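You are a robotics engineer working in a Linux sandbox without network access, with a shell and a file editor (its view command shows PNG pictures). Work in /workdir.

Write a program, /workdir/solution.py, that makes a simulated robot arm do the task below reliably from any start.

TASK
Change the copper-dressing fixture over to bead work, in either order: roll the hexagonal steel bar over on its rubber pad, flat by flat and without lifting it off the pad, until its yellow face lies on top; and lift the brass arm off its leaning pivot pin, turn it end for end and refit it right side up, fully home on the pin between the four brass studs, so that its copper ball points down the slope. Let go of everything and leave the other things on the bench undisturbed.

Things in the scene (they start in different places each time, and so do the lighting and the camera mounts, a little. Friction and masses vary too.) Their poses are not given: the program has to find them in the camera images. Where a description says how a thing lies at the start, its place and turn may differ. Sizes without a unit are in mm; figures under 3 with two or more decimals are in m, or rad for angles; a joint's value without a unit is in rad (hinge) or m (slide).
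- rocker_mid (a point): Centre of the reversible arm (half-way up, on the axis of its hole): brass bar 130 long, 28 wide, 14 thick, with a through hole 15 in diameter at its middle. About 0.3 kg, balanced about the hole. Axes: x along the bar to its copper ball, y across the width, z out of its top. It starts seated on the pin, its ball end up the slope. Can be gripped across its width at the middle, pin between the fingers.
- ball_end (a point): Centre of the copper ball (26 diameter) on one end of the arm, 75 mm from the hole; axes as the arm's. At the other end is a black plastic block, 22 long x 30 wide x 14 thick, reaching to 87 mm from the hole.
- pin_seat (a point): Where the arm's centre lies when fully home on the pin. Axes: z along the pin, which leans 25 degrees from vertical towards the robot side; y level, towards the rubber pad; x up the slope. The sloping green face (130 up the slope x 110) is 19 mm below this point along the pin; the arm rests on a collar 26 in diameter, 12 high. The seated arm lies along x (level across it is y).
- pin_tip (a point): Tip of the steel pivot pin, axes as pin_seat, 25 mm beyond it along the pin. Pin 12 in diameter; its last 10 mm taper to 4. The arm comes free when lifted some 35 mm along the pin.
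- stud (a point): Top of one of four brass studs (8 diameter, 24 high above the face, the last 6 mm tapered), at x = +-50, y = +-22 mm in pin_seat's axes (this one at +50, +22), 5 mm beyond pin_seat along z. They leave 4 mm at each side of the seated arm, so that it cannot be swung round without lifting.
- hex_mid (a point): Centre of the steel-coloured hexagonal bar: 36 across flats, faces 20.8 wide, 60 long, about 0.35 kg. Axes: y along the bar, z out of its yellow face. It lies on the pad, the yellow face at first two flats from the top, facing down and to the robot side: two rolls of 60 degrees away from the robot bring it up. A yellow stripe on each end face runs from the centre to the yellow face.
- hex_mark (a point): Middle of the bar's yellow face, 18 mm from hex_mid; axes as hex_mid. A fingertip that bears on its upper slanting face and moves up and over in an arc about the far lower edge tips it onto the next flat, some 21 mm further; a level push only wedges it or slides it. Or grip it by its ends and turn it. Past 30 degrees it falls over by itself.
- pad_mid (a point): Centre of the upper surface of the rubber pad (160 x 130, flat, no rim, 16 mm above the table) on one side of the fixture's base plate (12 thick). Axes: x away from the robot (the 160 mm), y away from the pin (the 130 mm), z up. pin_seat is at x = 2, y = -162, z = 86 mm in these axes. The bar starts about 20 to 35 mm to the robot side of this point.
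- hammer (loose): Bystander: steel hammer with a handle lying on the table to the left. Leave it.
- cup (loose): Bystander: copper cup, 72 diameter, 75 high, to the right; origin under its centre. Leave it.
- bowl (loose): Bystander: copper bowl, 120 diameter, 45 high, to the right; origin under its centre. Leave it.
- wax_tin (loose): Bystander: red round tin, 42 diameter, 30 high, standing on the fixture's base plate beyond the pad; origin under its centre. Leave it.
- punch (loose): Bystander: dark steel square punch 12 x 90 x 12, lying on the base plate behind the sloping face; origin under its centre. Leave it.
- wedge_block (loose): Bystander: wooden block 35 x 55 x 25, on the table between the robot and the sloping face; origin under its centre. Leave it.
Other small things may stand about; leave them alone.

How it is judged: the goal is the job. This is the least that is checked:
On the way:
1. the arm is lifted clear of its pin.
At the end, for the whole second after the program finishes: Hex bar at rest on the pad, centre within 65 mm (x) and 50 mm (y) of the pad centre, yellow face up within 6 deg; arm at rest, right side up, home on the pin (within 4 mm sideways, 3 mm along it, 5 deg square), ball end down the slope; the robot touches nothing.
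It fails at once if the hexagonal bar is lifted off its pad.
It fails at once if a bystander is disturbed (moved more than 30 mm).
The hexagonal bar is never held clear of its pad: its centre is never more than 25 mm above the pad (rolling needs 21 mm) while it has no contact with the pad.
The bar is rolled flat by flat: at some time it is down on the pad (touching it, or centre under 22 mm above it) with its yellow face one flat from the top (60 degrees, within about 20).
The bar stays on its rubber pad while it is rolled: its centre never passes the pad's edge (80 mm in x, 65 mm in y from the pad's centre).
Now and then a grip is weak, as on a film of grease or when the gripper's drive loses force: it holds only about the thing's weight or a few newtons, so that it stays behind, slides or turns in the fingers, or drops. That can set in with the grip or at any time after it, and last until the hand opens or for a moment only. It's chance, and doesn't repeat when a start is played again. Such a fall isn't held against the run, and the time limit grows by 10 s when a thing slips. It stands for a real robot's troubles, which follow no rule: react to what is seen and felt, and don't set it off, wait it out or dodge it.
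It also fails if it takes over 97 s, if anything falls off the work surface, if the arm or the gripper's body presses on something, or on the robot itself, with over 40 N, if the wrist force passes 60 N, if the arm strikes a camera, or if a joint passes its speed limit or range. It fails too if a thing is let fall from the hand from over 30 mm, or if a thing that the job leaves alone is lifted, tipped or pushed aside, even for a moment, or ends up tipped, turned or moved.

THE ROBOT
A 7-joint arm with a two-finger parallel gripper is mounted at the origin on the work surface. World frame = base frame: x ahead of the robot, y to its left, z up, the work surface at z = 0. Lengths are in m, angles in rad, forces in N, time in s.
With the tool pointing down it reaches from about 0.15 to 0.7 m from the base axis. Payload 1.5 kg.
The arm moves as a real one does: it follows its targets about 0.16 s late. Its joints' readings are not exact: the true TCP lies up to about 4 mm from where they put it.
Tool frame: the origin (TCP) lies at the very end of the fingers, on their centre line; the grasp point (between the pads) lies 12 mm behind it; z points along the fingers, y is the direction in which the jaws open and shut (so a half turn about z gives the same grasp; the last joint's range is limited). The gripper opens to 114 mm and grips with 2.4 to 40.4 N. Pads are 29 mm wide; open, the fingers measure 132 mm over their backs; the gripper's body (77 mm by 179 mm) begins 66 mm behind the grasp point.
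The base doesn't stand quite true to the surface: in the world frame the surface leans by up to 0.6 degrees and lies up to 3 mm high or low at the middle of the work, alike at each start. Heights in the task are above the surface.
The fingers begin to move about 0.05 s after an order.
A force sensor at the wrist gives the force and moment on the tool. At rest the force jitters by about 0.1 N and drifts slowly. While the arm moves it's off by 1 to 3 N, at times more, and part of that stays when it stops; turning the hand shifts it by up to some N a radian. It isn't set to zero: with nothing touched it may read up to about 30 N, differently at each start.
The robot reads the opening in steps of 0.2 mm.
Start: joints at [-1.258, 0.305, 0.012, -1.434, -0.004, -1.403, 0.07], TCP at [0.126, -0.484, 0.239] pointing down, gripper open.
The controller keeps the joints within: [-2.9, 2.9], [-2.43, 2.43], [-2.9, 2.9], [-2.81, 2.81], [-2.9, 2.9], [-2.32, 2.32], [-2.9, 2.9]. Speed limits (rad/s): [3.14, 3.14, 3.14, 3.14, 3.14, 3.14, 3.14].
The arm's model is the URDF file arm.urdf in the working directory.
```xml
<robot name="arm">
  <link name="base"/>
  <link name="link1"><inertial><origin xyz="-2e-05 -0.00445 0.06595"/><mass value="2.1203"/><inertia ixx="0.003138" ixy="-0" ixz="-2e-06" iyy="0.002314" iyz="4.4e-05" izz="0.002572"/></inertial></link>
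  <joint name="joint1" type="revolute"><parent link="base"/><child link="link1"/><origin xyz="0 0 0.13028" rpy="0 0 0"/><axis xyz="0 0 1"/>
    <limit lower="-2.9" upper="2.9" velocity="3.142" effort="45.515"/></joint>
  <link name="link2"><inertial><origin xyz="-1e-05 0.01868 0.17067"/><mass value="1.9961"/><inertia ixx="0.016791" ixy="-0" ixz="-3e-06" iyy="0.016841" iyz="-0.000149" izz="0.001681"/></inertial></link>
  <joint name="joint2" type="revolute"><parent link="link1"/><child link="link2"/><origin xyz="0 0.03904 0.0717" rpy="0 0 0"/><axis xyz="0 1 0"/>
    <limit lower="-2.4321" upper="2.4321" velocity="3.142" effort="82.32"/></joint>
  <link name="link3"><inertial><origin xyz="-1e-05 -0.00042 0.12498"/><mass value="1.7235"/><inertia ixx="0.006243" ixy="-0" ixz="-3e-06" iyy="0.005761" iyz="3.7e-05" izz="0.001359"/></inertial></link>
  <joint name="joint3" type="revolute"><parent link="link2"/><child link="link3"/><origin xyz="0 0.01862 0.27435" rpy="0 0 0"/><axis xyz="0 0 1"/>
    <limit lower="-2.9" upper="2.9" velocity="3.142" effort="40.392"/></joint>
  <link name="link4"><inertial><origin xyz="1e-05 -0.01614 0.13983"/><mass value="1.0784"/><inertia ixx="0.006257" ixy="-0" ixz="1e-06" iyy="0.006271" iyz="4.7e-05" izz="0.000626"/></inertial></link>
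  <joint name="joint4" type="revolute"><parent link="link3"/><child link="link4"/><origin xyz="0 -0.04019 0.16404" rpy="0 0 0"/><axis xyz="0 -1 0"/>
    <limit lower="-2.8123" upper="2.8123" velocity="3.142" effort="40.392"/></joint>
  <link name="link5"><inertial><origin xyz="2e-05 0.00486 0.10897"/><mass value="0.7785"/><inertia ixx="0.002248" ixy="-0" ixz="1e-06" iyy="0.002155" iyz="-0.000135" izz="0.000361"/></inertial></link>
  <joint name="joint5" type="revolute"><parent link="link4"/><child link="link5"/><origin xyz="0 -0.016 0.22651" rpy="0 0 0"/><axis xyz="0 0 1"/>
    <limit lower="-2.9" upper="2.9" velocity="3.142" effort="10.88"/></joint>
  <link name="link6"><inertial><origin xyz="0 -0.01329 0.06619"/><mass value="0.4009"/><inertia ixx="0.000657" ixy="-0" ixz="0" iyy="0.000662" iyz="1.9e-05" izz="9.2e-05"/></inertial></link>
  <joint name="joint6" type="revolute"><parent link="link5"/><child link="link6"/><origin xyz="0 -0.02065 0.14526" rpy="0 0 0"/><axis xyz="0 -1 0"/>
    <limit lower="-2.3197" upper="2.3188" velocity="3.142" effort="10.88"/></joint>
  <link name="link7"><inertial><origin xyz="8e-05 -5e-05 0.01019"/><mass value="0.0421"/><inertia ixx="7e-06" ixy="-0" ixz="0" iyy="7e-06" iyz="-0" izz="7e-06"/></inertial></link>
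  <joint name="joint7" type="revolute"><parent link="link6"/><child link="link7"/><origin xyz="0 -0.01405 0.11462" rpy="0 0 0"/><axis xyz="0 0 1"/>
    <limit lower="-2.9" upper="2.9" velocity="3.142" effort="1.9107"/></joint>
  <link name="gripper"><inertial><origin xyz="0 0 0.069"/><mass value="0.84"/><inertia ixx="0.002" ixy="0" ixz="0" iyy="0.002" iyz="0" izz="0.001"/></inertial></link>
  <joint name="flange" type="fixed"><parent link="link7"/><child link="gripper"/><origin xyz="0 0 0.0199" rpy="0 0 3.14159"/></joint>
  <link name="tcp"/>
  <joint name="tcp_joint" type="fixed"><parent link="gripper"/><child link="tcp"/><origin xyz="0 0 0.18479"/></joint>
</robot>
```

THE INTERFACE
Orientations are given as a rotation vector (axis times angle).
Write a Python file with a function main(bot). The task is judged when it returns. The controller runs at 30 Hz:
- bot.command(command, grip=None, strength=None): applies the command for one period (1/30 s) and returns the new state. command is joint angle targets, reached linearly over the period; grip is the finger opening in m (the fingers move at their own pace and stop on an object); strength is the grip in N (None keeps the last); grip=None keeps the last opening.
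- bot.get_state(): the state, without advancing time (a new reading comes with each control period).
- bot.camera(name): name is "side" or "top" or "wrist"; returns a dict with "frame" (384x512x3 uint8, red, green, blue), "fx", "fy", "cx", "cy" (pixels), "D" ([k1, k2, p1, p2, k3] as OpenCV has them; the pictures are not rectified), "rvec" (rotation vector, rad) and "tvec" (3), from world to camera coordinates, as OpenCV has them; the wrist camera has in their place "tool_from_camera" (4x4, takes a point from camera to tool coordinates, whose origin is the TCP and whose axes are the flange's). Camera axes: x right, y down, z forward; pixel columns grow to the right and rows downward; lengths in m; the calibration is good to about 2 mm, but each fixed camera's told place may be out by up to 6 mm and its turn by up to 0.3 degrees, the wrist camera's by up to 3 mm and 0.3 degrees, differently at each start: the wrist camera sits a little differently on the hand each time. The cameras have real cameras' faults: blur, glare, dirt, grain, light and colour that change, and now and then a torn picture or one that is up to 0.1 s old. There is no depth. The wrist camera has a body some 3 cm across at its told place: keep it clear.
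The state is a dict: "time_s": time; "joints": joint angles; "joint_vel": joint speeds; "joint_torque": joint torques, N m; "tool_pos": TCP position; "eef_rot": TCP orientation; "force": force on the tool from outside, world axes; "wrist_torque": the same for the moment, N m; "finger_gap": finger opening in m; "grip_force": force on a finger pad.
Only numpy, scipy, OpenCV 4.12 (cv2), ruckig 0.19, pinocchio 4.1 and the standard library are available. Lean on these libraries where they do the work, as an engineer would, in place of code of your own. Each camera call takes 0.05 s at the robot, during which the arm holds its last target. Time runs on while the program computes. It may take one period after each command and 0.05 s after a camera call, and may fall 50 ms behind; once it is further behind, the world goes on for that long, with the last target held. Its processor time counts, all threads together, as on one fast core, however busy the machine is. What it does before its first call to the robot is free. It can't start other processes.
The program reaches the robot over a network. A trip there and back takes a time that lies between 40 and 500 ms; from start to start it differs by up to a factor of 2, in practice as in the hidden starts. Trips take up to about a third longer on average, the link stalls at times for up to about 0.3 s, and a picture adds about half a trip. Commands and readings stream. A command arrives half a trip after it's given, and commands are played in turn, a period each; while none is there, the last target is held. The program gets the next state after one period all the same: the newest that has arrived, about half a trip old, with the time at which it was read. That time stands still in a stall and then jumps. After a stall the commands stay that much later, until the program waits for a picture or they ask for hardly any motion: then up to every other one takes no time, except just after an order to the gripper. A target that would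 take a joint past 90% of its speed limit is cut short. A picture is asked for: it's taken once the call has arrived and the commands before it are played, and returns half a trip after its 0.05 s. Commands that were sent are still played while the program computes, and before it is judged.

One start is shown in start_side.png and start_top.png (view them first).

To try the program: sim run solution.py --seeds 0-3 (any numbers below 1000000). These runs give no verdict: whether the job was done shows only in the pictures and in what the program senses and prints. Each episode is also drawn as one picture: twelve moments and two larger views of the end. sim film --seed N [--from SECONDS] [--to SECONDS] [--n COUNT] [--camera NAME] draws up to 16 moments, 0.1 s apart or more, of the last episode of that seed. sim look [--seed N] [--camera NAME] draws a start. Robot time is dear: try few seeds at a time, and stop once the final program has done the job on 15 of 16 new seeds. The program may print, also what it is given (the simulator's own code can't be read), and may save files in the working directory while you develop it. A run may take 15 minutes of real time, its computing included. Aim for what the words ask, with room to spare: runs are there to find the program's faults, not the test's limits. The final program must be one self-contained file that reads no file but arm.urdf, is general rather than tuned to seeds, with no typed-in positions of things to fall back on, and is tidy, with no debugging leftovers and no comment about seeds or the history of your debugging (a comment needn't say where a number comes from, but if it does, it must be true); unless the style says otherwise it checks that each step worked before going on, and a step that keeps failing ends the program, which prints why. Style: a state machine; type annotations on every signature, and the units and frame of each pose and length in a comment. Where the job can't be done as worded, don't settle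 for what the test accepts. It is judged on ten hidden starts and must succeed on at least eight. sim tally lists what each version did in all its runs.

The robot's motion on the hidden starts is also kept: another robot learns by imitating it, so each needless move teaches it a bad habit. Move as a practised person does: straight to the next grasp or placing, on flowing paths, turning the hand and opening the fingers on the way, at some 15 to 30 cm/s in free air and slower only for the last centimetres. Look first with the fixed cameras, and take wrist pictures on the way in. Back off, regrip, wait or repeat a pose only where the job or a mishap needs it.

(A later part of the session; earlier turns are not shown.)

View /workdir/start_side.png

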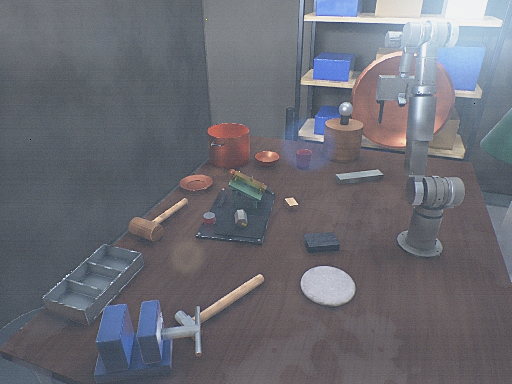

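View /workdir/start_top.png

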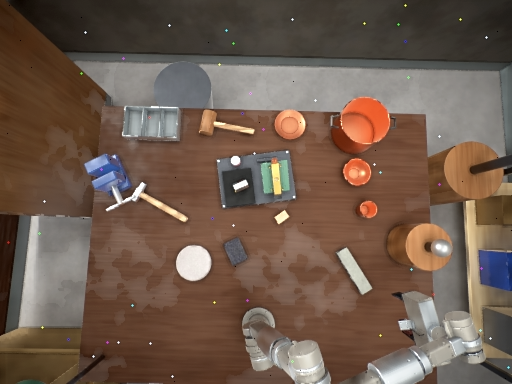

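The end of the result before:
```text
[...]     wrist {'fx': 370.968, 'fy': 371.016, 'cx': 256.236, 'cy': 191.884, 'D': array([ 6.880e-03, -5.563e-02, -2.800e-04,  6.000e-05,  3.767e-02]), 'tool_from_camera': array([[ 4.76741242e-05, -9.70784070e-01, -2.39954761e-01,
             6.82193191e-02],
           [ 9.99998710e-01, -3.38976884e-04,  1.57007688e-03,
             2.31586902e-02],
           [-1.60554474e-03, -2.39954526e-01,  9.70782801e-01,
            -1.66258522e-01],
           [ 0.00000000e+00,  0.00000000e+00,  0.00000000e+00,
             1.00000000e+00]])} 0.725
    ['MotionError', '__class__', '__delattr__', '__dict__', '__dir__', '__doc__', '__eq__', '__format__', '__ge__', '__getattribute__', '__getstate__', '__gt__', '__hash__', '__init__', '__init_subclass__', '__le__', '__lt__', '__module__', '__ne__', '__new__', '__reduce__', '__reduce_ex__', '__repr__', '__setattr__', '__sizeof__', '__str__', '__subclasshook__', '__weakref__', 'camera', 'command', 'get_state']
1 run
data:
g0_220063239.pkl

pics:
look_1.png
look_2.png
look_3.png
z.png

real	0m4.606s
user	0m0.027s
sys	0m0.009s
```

```bash
cd /workdir; for s in $(seq 0 23); do for c in top side; do p=$(sim look --seed $s --camera $c | awk '{print $2}'); mv $p data/look_${c}_$s.png; done; done; python -c "
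import cv2,numpy as np
ims=[cv2.resize(cv2.imread(f'data/look_top_{s}.png')[125:235,200:320],None,fx=2.5,fy=2.5,interpolation=cv2.INTER_CUBIC) for s in range(24)]
cv2.imwrite('pics/z.png',np.vstack([np.hstack(ims[i:i+6]) for i in range(0,24,6)]))
ims=[cv2.resize(cv2.imread(f'data/look_side_{s}.png')[155:265,170:290],None,fx=2.5,fy=2.5,interpolation=cv2.INTER_CUBIC) for s in range(24)]
cv2.imwrite('pics/z2.png',np.vstack([np.hstack(ims[i:i+6]) for i in range(0,24,6)]))"; sim tally
```

View /workdir/pics/z.png

View /workdir/pics/z2.png

```text
version 1, dev/grab0.py: 1 runs, on seeds 0; peak wrist force 0 N, highest fall 0 mm, largest shift of a thing to be left alone 0 mm
The program as it stands hasn't run.
```

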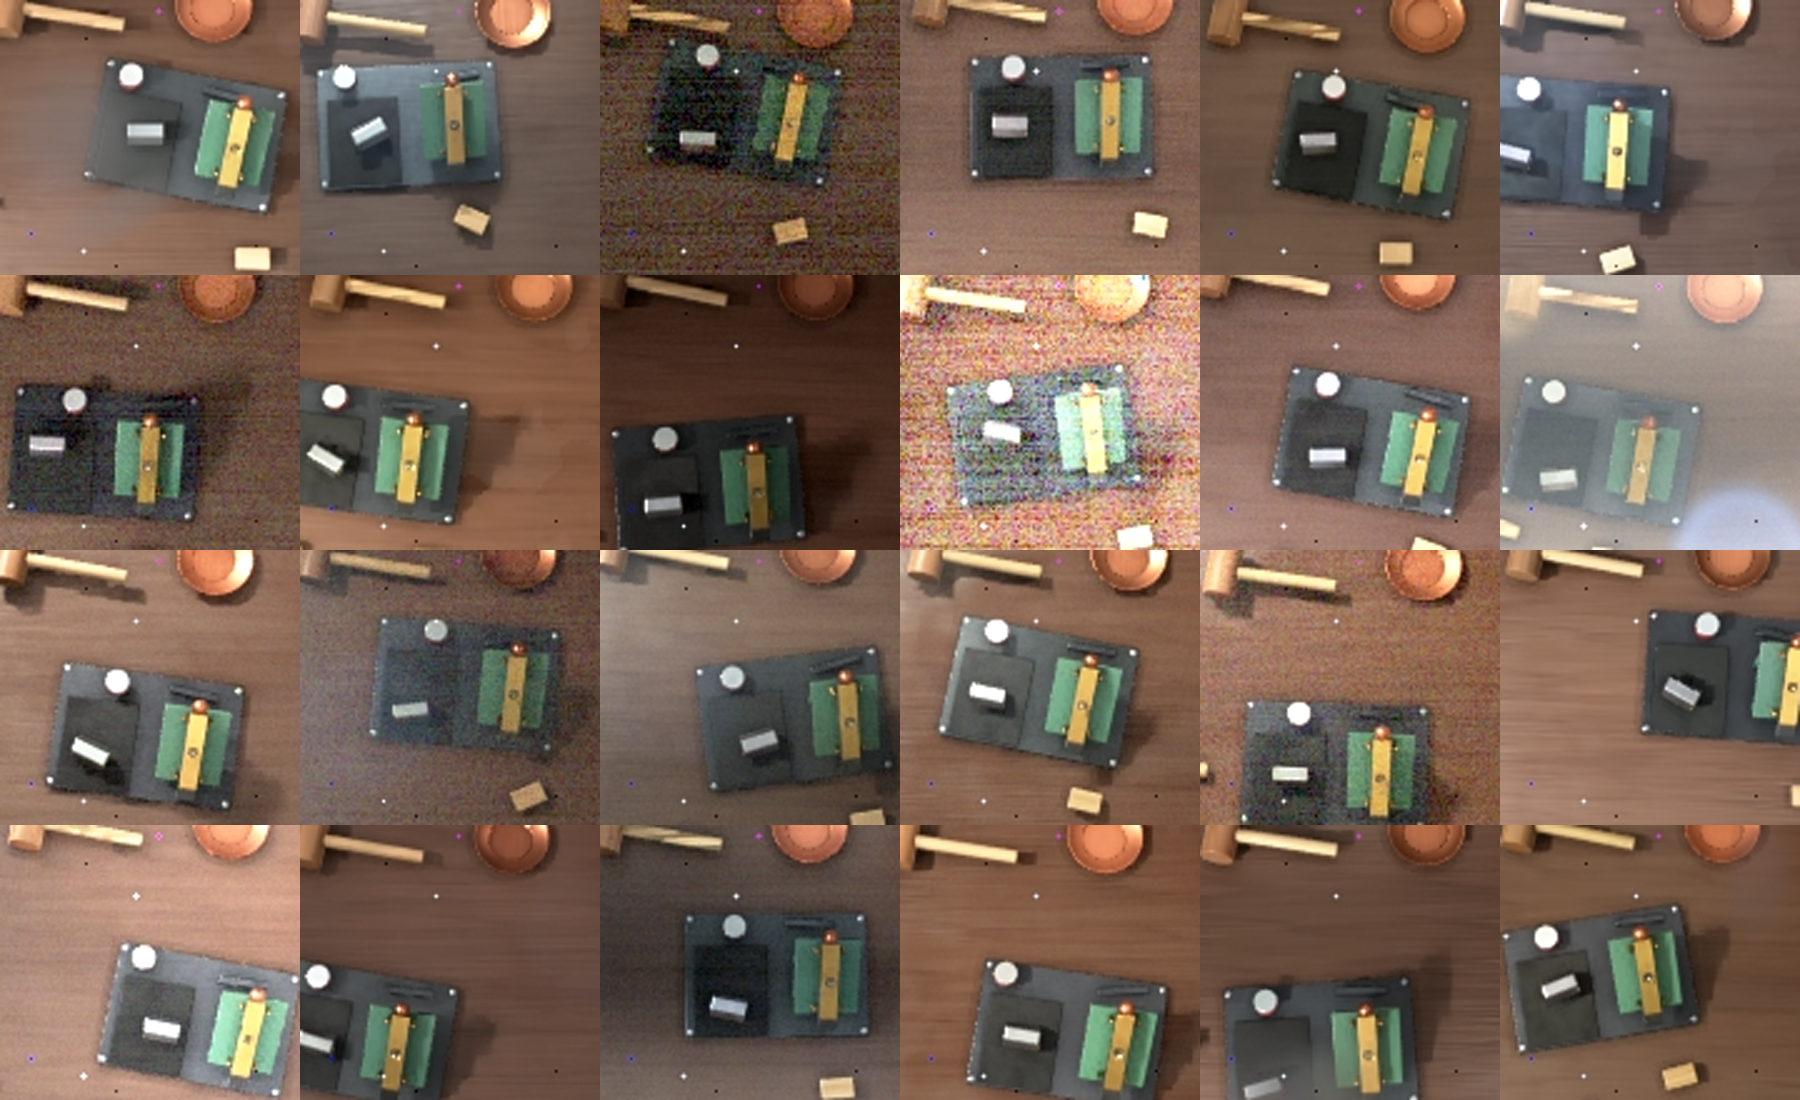

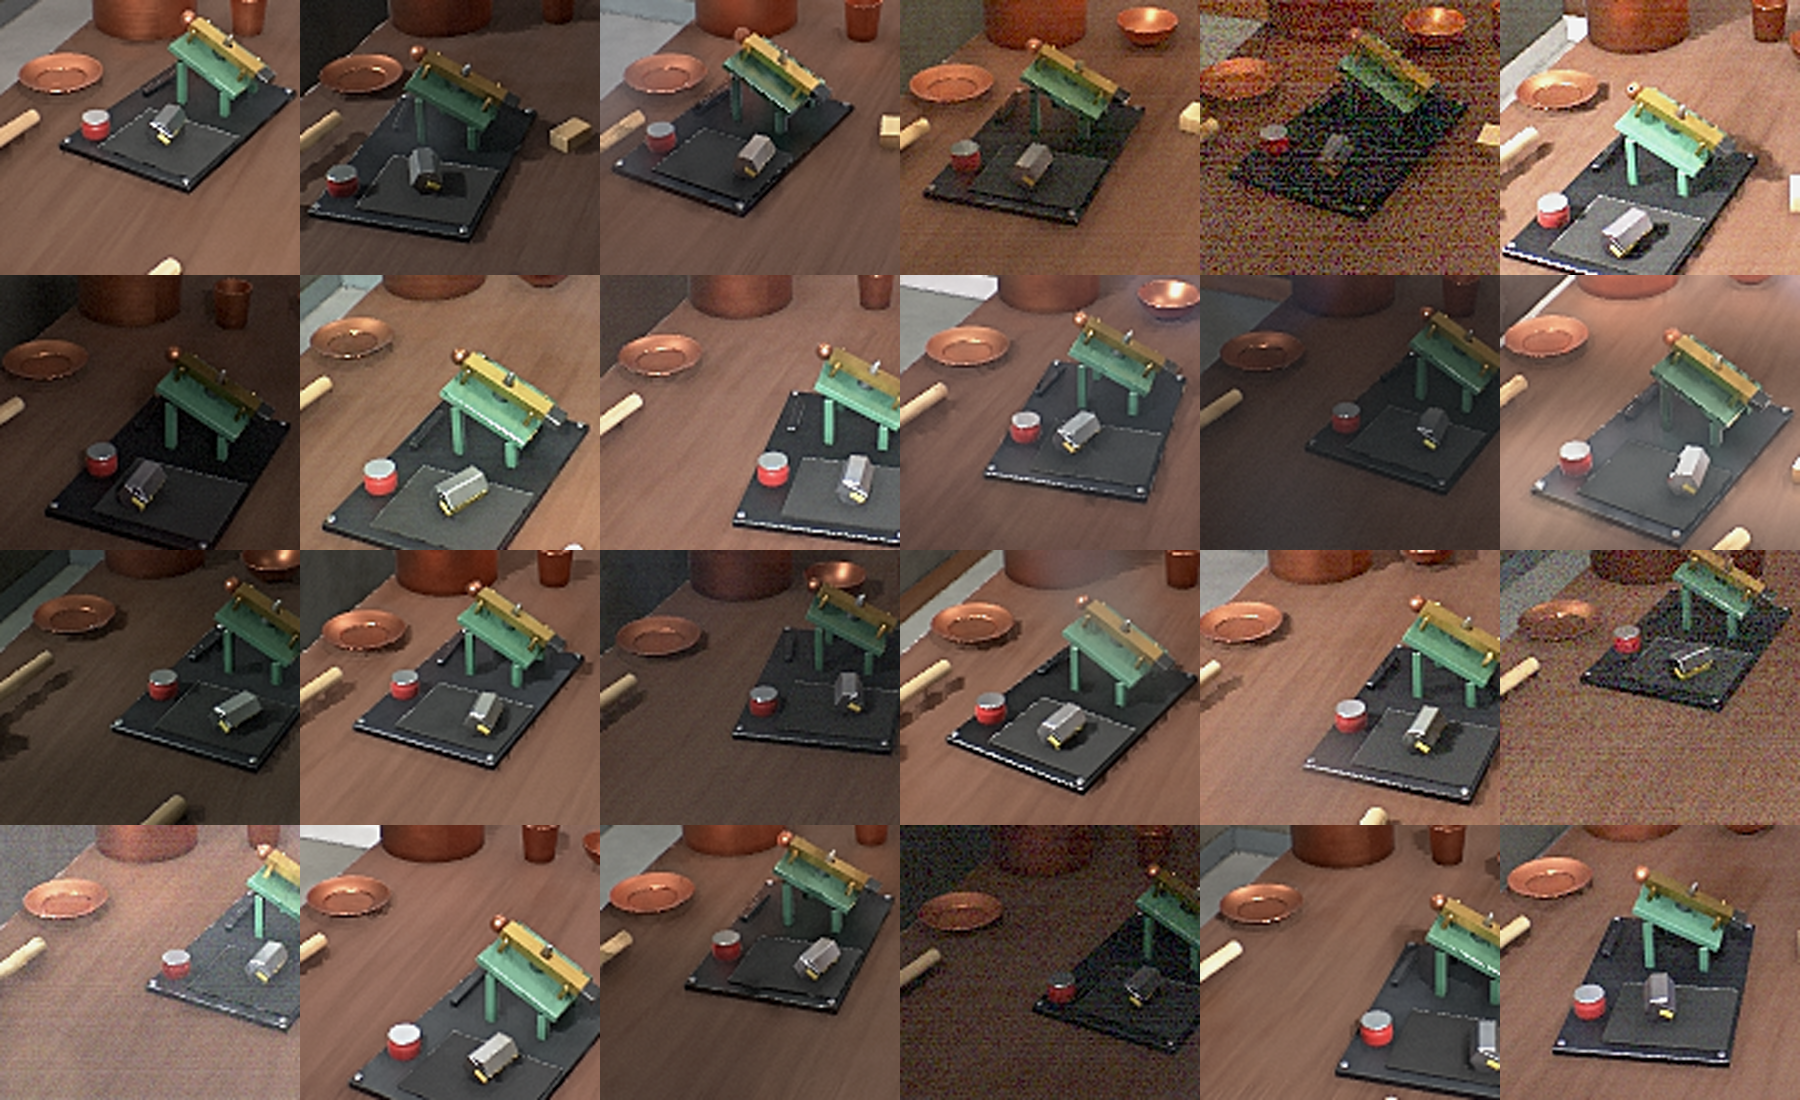

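```bash
cd /workdir; cat > dev/coarse.py <<'E'
import cv2, numpy as np, pickle, glob, time
from scipy.spatial.transform import Rotation as Rot
def pose(p=(0,0,0), rv=(0,0,0)):
    T=np.eye(4); T[:3,:3]=Rot.from_rotvec(rv).as_matrix(); T[:3,3]=p; return T
def ortho(c, img, T, xs, ys):
    X,Y=np.meshgrid(xs,ys,indexing='ij')
    P=np.stack([X,Y,0*X],-1).reshape(-1,3)@T[:3,:3].T+T[:3,3]
    Pc=P@Rot.from_rotvec(c['rvec']).as_matrix().T+c['tvec']
    uv=(Pc[:,:2]/Pc[:,2:]*[c['fx'],c['fy']]+[c['cx'],c['cy']]).reshape(*X.shape,2).astype(np.float32)
    return cv2.remap(img,uv[...,0],uv[...,1],cv2.INTER_LINEAR,borderMode=cv2.BORDER_REPLICATE)
def box(xs,ys,yaw,x0,x1,y0,y1):
    X,Y=np.meshgrid(xs,ys,indexing='ij'); c,s=np.cos(yaw),np.sin(yaw); u=c*X+s*Y; v=-s*X+c*Y; d=xs[1]-xs[0]
    return (np.clip(np.minimum(u-x0,x1-u)/d+.5,0,1)*np.clip(np.minimum(v-y0,y1-v)/d+.5,0,1)).astype(np.float32)
def find(c):
    f=c['frame'].astype(np.float32)
    ch=np.dstack([f[...,1]-f[...,0],f[...,1]-f[...,2]])
    d=.004; xs=np.arange(.2,.8,d); ys=np.arange(-.4,.4,d)
    o=ortho(c,ch,pose((0,0,.095)),xs,ys)
    t=np.arange(-22,23)*d; best=(-1,)
    for yaw in np.radians(np.arange(-30,31,3)):
        arm=box(t,t,yaw,-.059,.059,-.014,.014); face=box(t,t,yaw,-.055,.063,-.055,.055)*(1-arm)
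        tp=np.dstack([face*1.0-arm*.7, face*.5+arm*1.8]).astype(np.float32)
        r=cv2.matchTemplate(o,tp,cv2.TM_CCOEFF_NORMED); _,m,_,l=cv2.minMaxLoc(r)
        if m>best[0]: best=(m,xs[l[1]+22],ys[l[0]+22],yaw)
    m,x,y,yaw=best
    pad=pose((x,y,.102),(0,0,yaw))@pose((-.002,.162,-.086))
    d=.002; xs=np.arange(-.11,.11,d); ys=np.arange(-.1,.1,d)
    g=ortho(c,f.mean(2),pad@pose((0,0,.03)),xs,ys); t=np.arange(-22,23)*d; b2=(-1,)
    for a in np.radians(np.arange(-60,61,4)):
        r=cv2.matchTemplate(g,box(t,t,a,-.014,.014,-.03,.03),cv2.TM_CCOEFF_NORMED); _,m2,_,l=cv2.minMaxLoc(r)
        if m2>b2[0]: b2=(m2,xs[l[1]+22],ys[l[0]+22],a)
    return best,b2,pad
if __name__=="__main__":
    c=pickle.load(open(glob.glob('data/g0*')[0],'rb'))['top']
    for s in range(24):
        c['frame']=cv2.imread(f'data/look_top_{s}.png')[...,::-1]
        t=time.time(); a,b,_=find(c); print(s,np.round(a[:3],3),round(np.degrees(a[3])),np.round(b[:3],3),round(np.degrees(b[3])),round(time.time()-t,3))
E
python dev/coarse.py
```

```text
0 [ 0.84  0.6  -0.14] -12 [ 0.909  0.01  -0.01 ] 12 0.082
1 [ 0.819  0.644 -0.008] 3 [ 0.929  0.006 -0.014] 24 0.076
2 [ 0.808  0.644 -0.068] -12 [ 0.913 -0.048 -0.012] 8 0.069
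3 [ 0.844  0.648 -0.1  ] -3 [ 0.919 -0.004  0.006] 0 0.079
4 [ 0.867  0.588 -0.112] -12 [0.919 0.002 0.008] 16 0.079
5 [0.858 0.596 0.056] -3 [0.86  0.    0.018] -12 0.075
6 [0.865 0.536 0.004] -3 [0.931 0.03  0.012] 0 0.073
7 [0.864 0.536 0.068] -6 [ 0.917  0.    -0.016] -28 0.078
8 [ 0.834  0.492 -0.012] 3 [ 0.888 -0.012  0.   ] 0 0.083
9 [ 0.645  0.584 -0.068] 3 [ 0.893  0.02  -0.014] -16 0.073
10 [ 0.852  0.548 -0.116] -12 [ 0.921 -0.026 -0.01 ] 16 0.076
11 [0.862 0.536 0.012] -9 [ 0.923 -0.042 -0.024] 16 0.075
12 [ 0.846  0.52  -0.072] -9 [ 0.906 -0.028  0.01 ] -16 0.079
13 [ 0.821  0.608 -0.104] -6 [ 0.886 -0.034  0.008] 12 0.078
14 [ 0.812  0.564 -0.16 ] 3 [ 0.902 -0.02  -0.016] 12 0.081
15 [ 0.865  0.592 -0.056] -12 [ 0.912 -0.004  0.004] 0 0.088
16 [ 0.862  0.476 -0.048] -3 [ 0.905 -0.002 -0.012] 0 0.087
17 [ 0.811  0.62  -0.236] -9 [ 0.928 -0.026  0.016] -20 0.085
18 [ 0.838  0.496 -0.16 ] -12 [ 0.951 -0.01  -0.022] 0 0.073
19 [0.877 0.476 0.088] -9 [ 0.878 -0.004 -0.02 ] -8 0.077
20 [ 0.823  0.588 -0.132] -3 [ 0.929 -0.044  0.004] -8 0.077
21 [ 0.839  0.476 -0.112] -12 [ 0.902 -0.008  0.   ] 0 0.07
22 [ 0.866  0.472 -0.028] 3 [ 0.817 -0.05   0.018] 12 0.074
23 [0.869 0.596 0.004] 9 [ 0.881  0.016 -0.01 ] 12 0.074
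```

```bash
cd /workdir; cat > dev/grab1.py <<'E'
import numpy as np, pickle, time, pinocchio as pin
exec(open('dev/coarse.py').read().split('if __name__')[0])
M=pin.buildModelFromUrdf('arm.urdf'); D=M.createData(); F=M.getFrameId('tcp')
def fk(q):
    pin.framesForwardKinematics(M,D,q); return D.oMf[F].homogeneous.copy()
def ik(T,q):
    q=q.copy()
    for i in range(100):
        C=fk(q); e=np.r_[T[:3,3]-C[:3,3],pin.log3(T[:3,:3]@C[:3,:3].T)]
        if np.abs(e).max()<1e-6: break
        J=pin.computeFrameJacobian(M,D,q,F,pin.LOCAL_WORLD_ALIGNED)
        dq=J.T@np.linalg.solve(J@J.T+1e-4*np.eye(6),e); q+=dq*min(1,.2/np.abs(dq).max())
    return q
def main(bot):
    log=[]; d={'pics':[],'log':log}
    s=bot.get_state(); q=s['joints'].copy()
    top=bot.camera('top'); d['top']=top
    def snap():
        c=bot.camera('wrist'); st=bot.get_state(); c['state']=st; c['qc']=q.copy(); d['pics'].append(c)
    snap()
    a,b,pad=find(top); print(a,b); d['pad']=pad; d['hex']=b
    def go(T,dur):
        nonlocal q
        q1=ik(T,q); n=int(dur*30); print(np.round(q1,2))
        for i in range(1,n+12):
            u=min(1,i/n); qq=q+(q1-q)*u**3*(10-15*u+6*u*u); log.append((qq,bot.command(qq,0.09)))
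        q=q1; snap()
    H=pad@pose((b[1],b[2],.018),(0,0,b[3]))
    down=pose(rv=(np.pi,0,0))
    go(pad@pose((0,-.1,.2))@down,2.5)
    go(H@pose(rv=(0,np.radians(-30),0))@pose((0,0,.06))@down,1.5)
    go(H@pose(rv=(0,np.radians(20),0))@pose((0,0,.04))@down,1.5)
    go(pad@pose((-.02,-.05,.19))@down,1.2)
    S=pad@pose((.002,-.162,.086),(0,np.radians(-25),0))
    go(S@pose((0,0,.06))@down,1.5)
    go(S@pose((0,0,.05),(0,0,2.5))@down,2.)
    pickle.dump(d,open('data/g1_%d.pkl'%(time.time()*1000%1e9),'wb'))
E
sim run dev/grab1.py --seeds 0-3; python -c "
import pickle,glob,cv2,numpy as np
r=[]
for f in sorted(glob.glob('data/g1*')):
    d=pickle.load(open(f,'rb')); print(f,d['pics'][0]['tool_from_camera'][:3].round(4)); r.append(np.hstack([d['pics'][i]['frame'][...,::-1] for i in (2,3,5,6)]))
cv2.imwrite('pics/z.png',np.vstack(r))"
```

View /workdir/pics/z.png

```text
seed 0: ran (15.94 s, 0.06 s of it while the program computed)
  peaks (forces smoothed over 0.04 s; joint_speed as a share of its limit): {'wrist_N': 1.16, 'joint_speed': 0.66}
  printed:
    (0.8403368592262268, np.float64(0.6000000000000003), np.float64(-0.1399999999999998), np.float64(-0.20943951023931956)) (0.9090860486030579, np.float64(0.010000000000000106), np.float64(-0.009999999999999926), np.float64(0.20943951023931956))
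    [-0.43  0.55  0.62 -1.17 -0.31 -1.51  0.35]
    [-0.24  0.36  0.4  -2.   -0.59 -0.34  0.61]
    [-0.17  1.05  0.7  -0.7  -0.5  -1.87  0.27]
    [-0.38  0.52  0.65 -1.26 -0.31 -1.46  0.45]
    [-0.6   0.24  0.53 -1.87 -0.28 -0.64  0.29]
    [-1.    0.29  1.04 -1.94 -0.53 -0.67 -1.97]
seed 1: ran (16.36 s, 0.06 s of it while the program computed)
  peaks (forces smoothed over 0.04 s; joint_speed as a share of its limit): {'wrist_N': 1.24, 'joint_speed': 0.64}
  printed:
    (0.8062546253204346, np.float64(0.6400000000000003), np.float64(0.004000000000000337), np.float64(0.05235987755982989)) (0.9365354180335999, np.float64(0.010000000000000106), np.float64(-0.011999999999999927), np.float64(0.4188790204786391))
    [-0.25  0.62  0.78 -1.1  -0.42 -1.57  0.37]
    [-0.37  0.41  0.75 -1.96 -0.48 -0.39  0.19]
    [ 0.11  1.12  0.8  -0.57 -0.69 -1.96  0.03]
    [-0.19  0.58  0.75 -1.19 -0.38 -1.51  0.45]
    [-0.46  0.3   0.65 -1.82 -0.34 -0.67  0.31]
    [-0.86  0.39  1.21 -1.9  -0.68 -0.75 -1.88]
seed 2: ran (16.29 s, 0.06 s of it while the program computed)
  peaks (forces smoothed over 0.04 s; joint_speed as a share of its limit): {'wrist_N': 1.19, 'joint_speed': 0.66}
  printed:
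    (0.7922201156616211, np.float64(0.6480000000000004), np.float64(-0.06799999999999973), np.float64(-0.20943951023931956)) (0.8960511684417725, np.float64(-0.05199999999999995), np.float64(-0.009999999999999926), np.float64(0.20943951023931956))
    [-0.29  0.67  0.69 -0.99 -0.41 -1.6   0.48]
    [-0.06  0.35  0.4  -2.02 -0.79 -0.39  0.97]
    [-0.1   1.03  0.76 -0.76 -0.49 -1.84  0.42]
    [-0.24  0.65  0.71 -1.06 -0.41 -1.56  0.58]
    [-0.45  0.32  0.57 -1.78 -0.45 -0.71  0.56]
    [-0.84  0.4   1.1  -1.86 -0.74 -0.79 -1.68]
seed 3: ran (15.57 s, 0.06 s of it while the program computed)
  peaks (forces smoothed over 0.04 s; joint_speed as a share of its limit): {'wrist_N': 1.15, 'joint_speed': 0.64}
  printed:
    (0.828361451625824, np.float64(0.6320000000000003), np.float64(-0.07199999999999973), np.float64(-0.05235987755982989)) (0.9107902646064758, np.float64(-0.009999999999999912), np.float64(0.00800000000000009), np.float64(0.0))
    [-0.34  0.6   0.7  -1.11 -0.37 -1.55  0.33]
    [ 0.    0.36  0.36 -2.   -0.83 -0.42  1.07]
    [-0.09  1.03  0.75 -0.74 -0.47 -1.84  0.46]
    [-0.3   0.56  0.73 -1.21 -0.36 -1.5   0.43]
    [-0.56  0.29  0.63 -1.82 -0.31 -0.67  0.27]
    [-0.97  0.37  1.18 -1.91 -0.64 -0.73 -1.93]
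seed 0 drawn, picture: /workdir/pics/film_5_0.png
seed 1 drawn, picture: /workdir/pics/film_5_1.png
seed 2 drawn, picture: /workdir/pics/film_5_2.png
seed 3 drawn, picture: /workdir/pics/film_5_3.png
4 run
data/g1_220277841.pkl [[ 0.000e+00 -9.708e-01 -2.400e-01  6.820e-02]
 [ 1.000e+00 -3.000e-04  1.600e-03  2.320e-02]
 [-1.600e-03 -2.400e-01  9.708e-01 -1.663e-01]]
data/g1_220280369.pkl [[ 0.000e+00 -9.708e-01 -2.400e-01  6.820e-02]
 [ 1.000e+00 -3.000e-04  1.600e-03  2.320e-02]
 [-1.600e-03 -2.400e-01  9.708e-01 -1.663e-01]]
data/g1_220280602.pkl [[ 0.000e+00 -9.708e-01 -2.400e-01  6.820e-02]
 [ 1.000e+00 -3.000e-04  1.600e-03  2.320e-02]
 [-1.600e-03 -2.400e-01  9.708e-01 -1.663e-01]]
data/g1_220282483.pkl [[ 0.000e+00 -9.708e-01 -2.400e-01  6.820e-02]
 [ 1.000e+00 -3.000e-04  1.600e-03  2.320e-02]
 [-1.600e-03 -2.400e-01  9.708e-01 -1.663e-01]]
```

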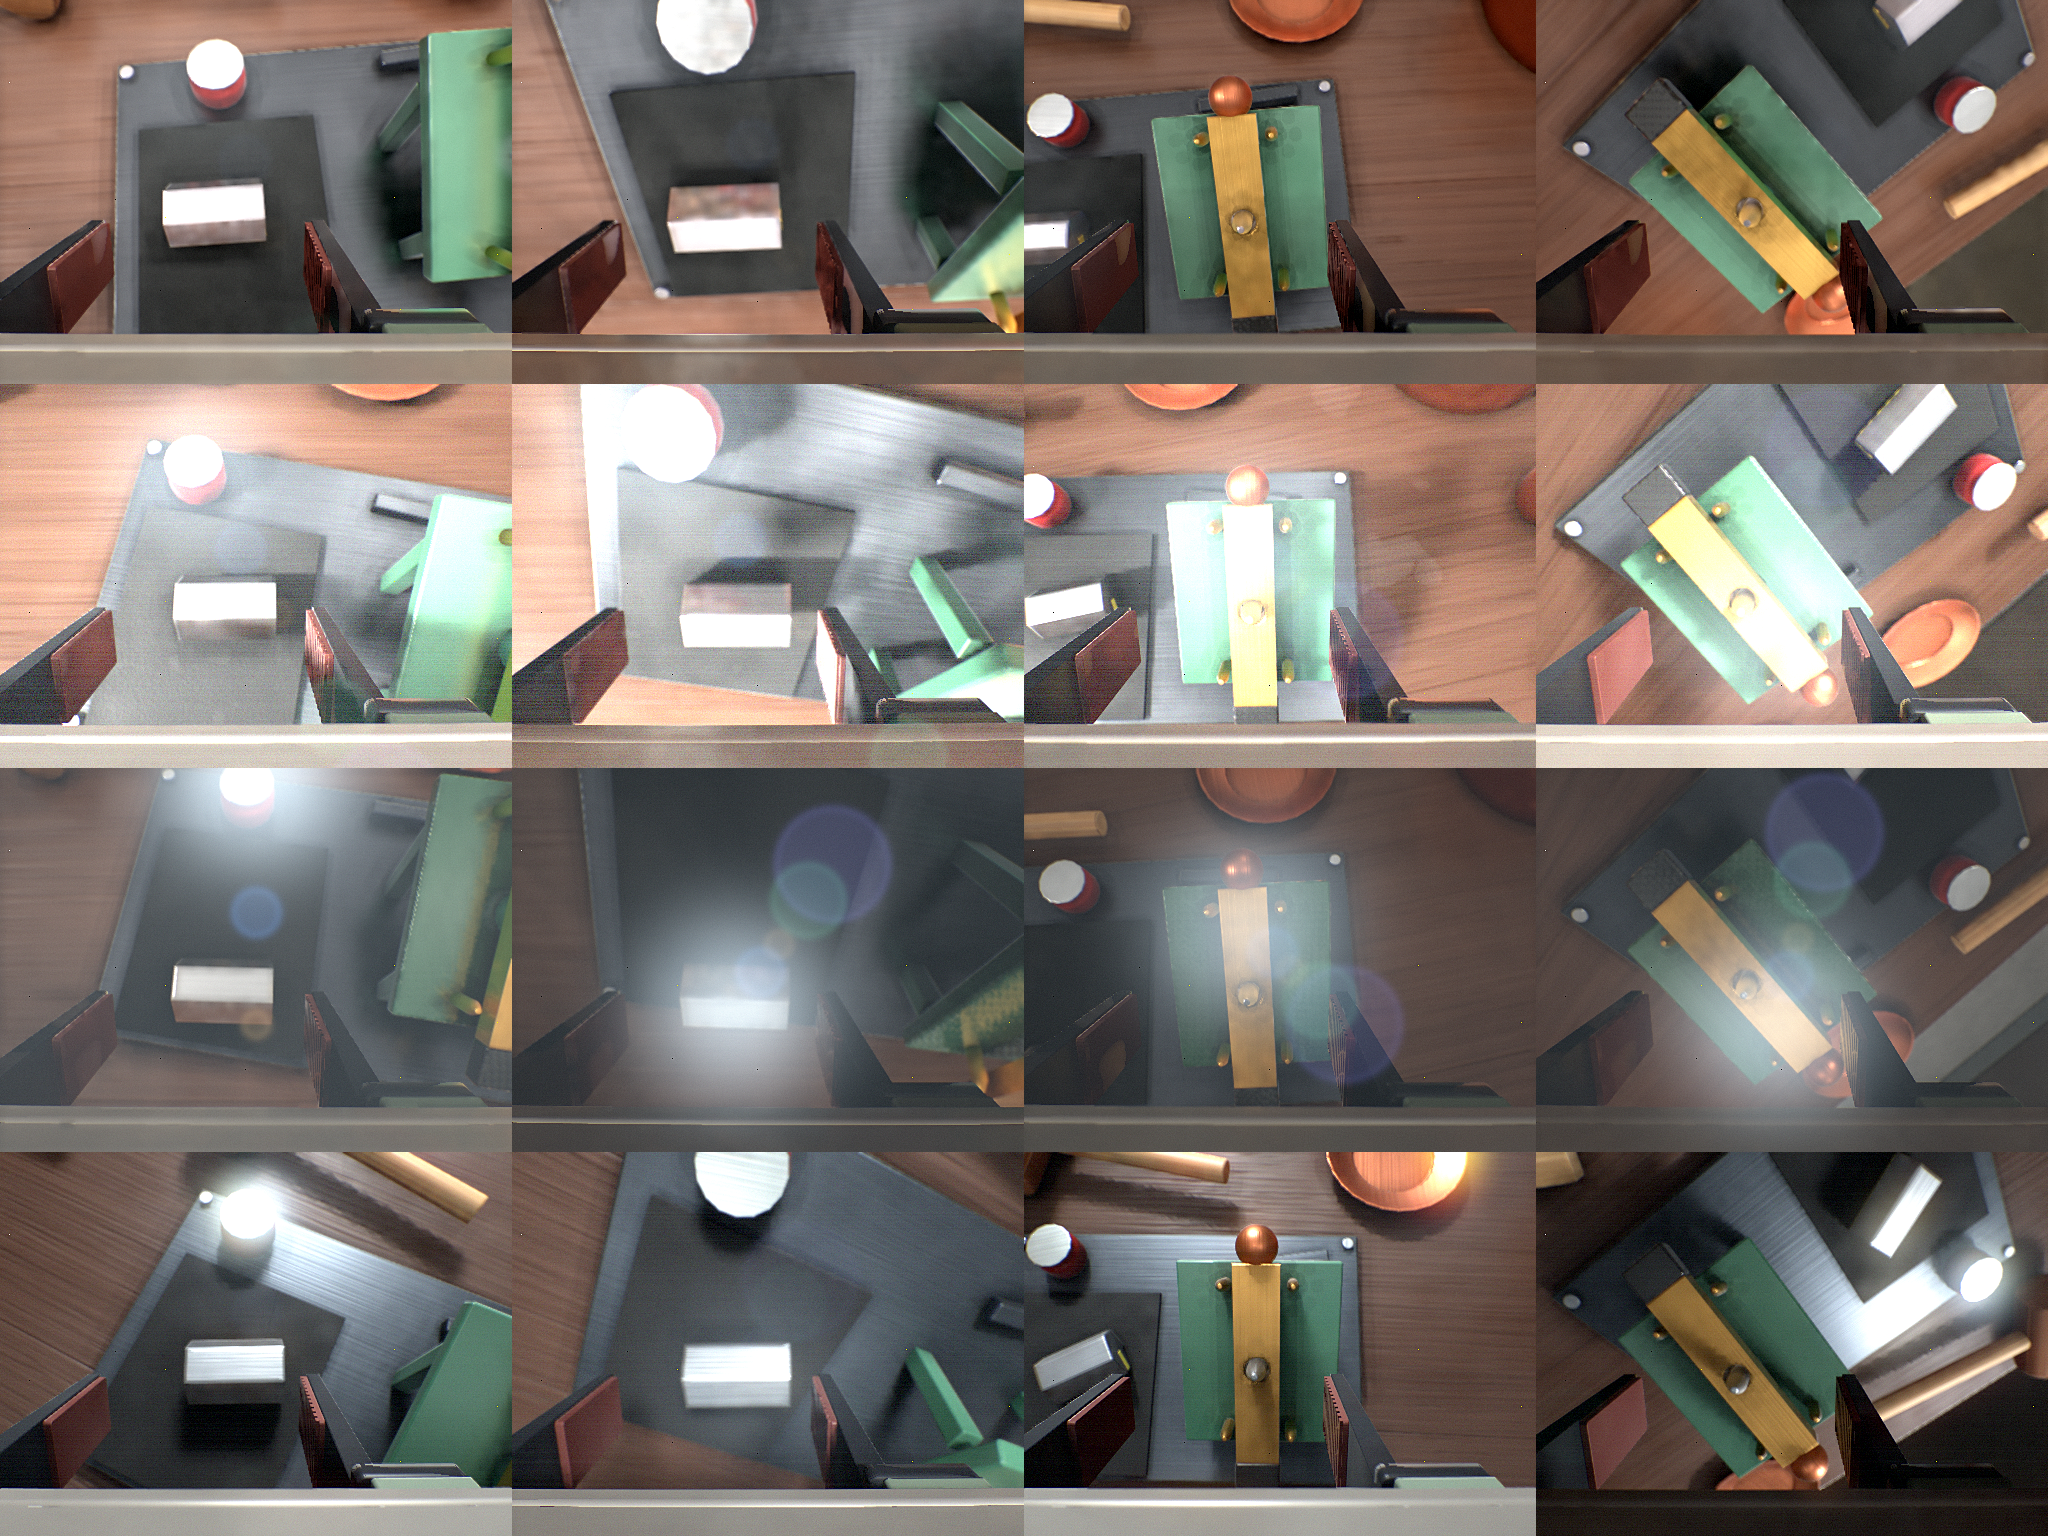

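```bash
cd /workdir; cat > dev/plot.py <<'E'
import cv2,numpy as np
COL=[(0,0,220),(0,160,0),(220,0,0),(0,160,220),(200,0,200),(160,160,0),(0,0,0)]
def plot(t,Y,title='',w=1500,h=230,marks=()):
    Y=np.asarray(Y,float).reshape(len(t),-1); t=np.asarray(t); im=np.full((h,w,3),255,np.uint8)
    lo,hi=np.nanmin(Y),np.nanmax(Y); hi+=1e-9
    X=lambda a:50+(a-t[0])/(t[-1]-t[0])*(w-60); V=lambda y:h-18-(y-lo)/(hi-lo)*(h-34)
    for y in np.linspace(lo,hi,6):
        cv2.line(im,(50,int(V(y))),(w,int(V(y))),(225,225,225)); cv2.putText(im,'%.3g'%y,(0,int(V(y))+4),0,.4,(0,0,0))
    for a in range(int(t[0])+1,int(t[-1])+1):
        cv2.line(im,(int(X(a)),0),(int(X(a)),h),(225,225,225)); cv2.putText(im,str(a),(int(X(a)),h-3),0,.4,(0,0,0))
    for k in range(Y.shape[1]): cv2.polylines(im,[np.c_[X(t),V(Y[:,k])].astype(np.int32)],False,COL[k%7],1,cv2.LINE_AA)
    cv2.putText(im,title,(60,12),0,.5,(0,0,0)); return im
E
python - <<'E'
import sys; sys.path.insert(0,'dev')
from plot import *; from grab1 import *
import glob
d=pickle.load(open(sorted(glob.glob('data/g1*'))[0],'rb')); L=d['log']
t=[s['time_s'] for q,s in L]
ims=[plot(t,[q-s['joints'] for q,s in L],'qc-q'),plot(t,[np.clip(1e3*(fk(q)[:3,3]-s['tool_pos']),-4,4) for q,s in L],'pos err'),plot(t,[s['force']-L[0][1]['force'] for q,s in L],'F'),plot(t,[s['wrist_torque']-L[0][1]['wrist_torque'] for q,s in L],'T'),plot(t,[s['finger_gap'] for q,s in L],'gap'),plot(t,np.diff(t,prepend=t[0]),'dt')]
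cv2.imwrite('pics/z.png',np.vstack(ims))
for f in sorted(glob.glob('data/g1*')):
  d=pickle.load(open(f,'rb'))
  for c in d['pics']: s=c['state']; print(round(s['time_s'],2),np.round(1e3*(c['qc']-s['joints']),1),np.round(1e3*(fk(c['qc'])[:3,3]-s['tool_pos']),1),np.round(1e3*(fk(s['joints'])[:3,3]-s['tool_pos']),2), s['force'].round(1))
E
```

View /workdir/pics/z.png

View /workdir/pics/film_5_0.png

```text
0.38 [ 0.2  0.  -0.  -0.1 -0.1 -0.  -0. ] [ 0.   0.  -0.1] [ 0. -0.  0.] [ 7.5 -0.1  0.7]
3.52 [ 3.7 -0.   0.3 -0.2  0.6  1.9 -0.1] [ 0.5  2.9 -0. ] [0. 0. 0.] [ 7.1 -0.5  0.2]
5.64 [ 1.6 -0.3  0.  -0.5 -0.2  0.4 -0.3] [-0.3  1.  -0. ] [-0. -0.  0.] [ 7.5 -0.1  0. ]
7.74 [-0.5  0.6  0.2  0.4  0.4 -1.4 -0.1] [-0.4 -0.3 -0.1] [ 0.  0. -0.] [ 7.3 -0.3  0.2]
9.53 [-0.2 -0.7 -0.2 -0.1 -0.2  0.7 -0. ] [ 0.2 -0.2  0.3] [ 0.  0. -0.] [ 6.9 -0.3  0.2]
11.62 [-0.2  0.1 -0.1 -0.1 -0.1  0.4  0.1] [ 0.  -0.2 -0.1] [ 0. -0. -0.] [ 6.9 -0.2  0.1]
14.21 [-0.1  0.5  0.4  0.  -0.3 -0.2 -5.7] [-0.   0.1 -0.1] [ 0.  0. -0.] [ 7.  -0.6  0.4]
0.47 [ 0.1  0.  -0.  -0.1 -0.1 -0.  -0. ] [ 0.   0.  -0.1] [-0.  0.  0.] [  8.2  15.8 -26.5]
3.67 [ 3.3 -0.   0.2 -0.2  0.3  1.  -0.2] [ 0.5  2.2 -0. ] [ 0.  0. -0.] [  6.2  15.4 -27.1]
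5.81 [ 1.2 -0.3 -0.1 -0.5 -0.1  0.7 -0.5] [-0.1  0.8  0.1] [ 0.  0. -0.] [  6.7  15.4 -27.8]
7.95 [-0.2  0.6  0.2  0.4  0.3 -1.6 -0.2] [-0.4 -0.1 -0.1] [-0. -0. -0.] [  6.7  15.2 -26.2]
9.8 [-0.2 -0.7 -0.2 -0.2 -0.1  0.7  0.1] [ 0.2 -0.2  0.3] [ 0.  0. -0.] [  6.5  15.2 -27. ]
11.94 [-0.2  0.1 -0.1 -0.1 -0.1  0.3 -0. ] [ 0.  -0.1 -0.1] [-0.  0. -0.] [  6.9  15.7 -27.4]
14.57 [-0.   0.3  0.3  0.  -0.2 -0.2 -5.2] [-0.   0.1 -0.1] [ 0. -0. -0.] [  8.2  12.  -26. ]
0.51 [ 0.1  0.  -0.  -0.1 -0.1 -0.  -0. ] [ 0.   0.  -0.1] [ 0. -0.  0.] [ -0.6  -6.  -22.8]
3.77 [ 2.9 -0.   0.1 -0.3  0.6  1.8 -0.1] [ 0.4  2.4 -0.1] [ 0. -0.  0.] [ -0.7  -5.4 -22.5]
5.97 [ 1.4 -0.3 -0.  -0.4 -0.2  0.6 -0.9] [-0.2  0.9  0. ] [0. 0. 0.] [ -0.8  -5.3 -22.5]
8.17 [-0.3  0.5  0.2  0.3  0.3 -1.3 -0.1] [-0.3 -0.2 -0.1] [ 0. -0.  0.] [ -0.3  -5.5 -22.9]
10.04 [-0.2 -0.5 -0.1 -0.  -0.2  0.8  0. ] [ 0.3 -0.1  0.3] [ 0. -0. -0.] [ -0.7  -5.2 -22.8]
12.22 [-0.2  0.1 -0.1 -0.1 -0.1  0.4 -0. ] [ 0.  -0.1 -0.1] [-0.  0.  0.] [ -0.1  -5.5 -22.7]
14.9 [-0.1  0.3  0.3  0.  -0.1 -0.2 -4.6] [-0.   0.1 -0.1] [ 0. -0.  0.] [ -1.4  -5.6 -23. ]
0.54 [ 0.1  0.  -0.  -0.1 -0.1 -0.  -0. ] [ 0.   0.1 -0.1] [0. 0. 0.] [  2.5 -14.9  -6.9]
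3.77 [ 3.5 -0.   0.3 -0.3  0.3  2.6 -0.2] [ 0.4  2.8 -0.1] [-0.  0. -0.] [  2.9 -12.7  -7.3]
5.98 [-0.  -0.3 -0.3 -0.4 -0.1  0.7 -0.1] [-0.  -0.1  0. ] [ 0.  0. -0.] [  1.6 -13.3  -6.3]
8.18 [ 1.8  0.6  0.2  0.1  0.4 -1.8 -0. ] [-0.9  1.1 -0.2] [0. 0. 0.] [  3.3 -12.6  -7.2]
10.07 [-0.3 -0.7 -0.2 -0.2  0.   0.9 -0.9] [ 0.2 -0.2  0.3] [0. 0. 0.] [  2.9 -13.4  -6.9]
12.27 [-0.2  0.1 -0.1 -0.1 -0.1  0.3  0.2] [ 0.  -0.2 -0.1] [ 0.  0. -0.] [  2.6 -13.5  -6.6]
14.97 [-0.1  0.3  0.3  0.  -0.2 -0.2 -4.7] [-0.   0.1 -0.1] [-0. -0. -0.] [  0.1 -13.4  -7.5]
```

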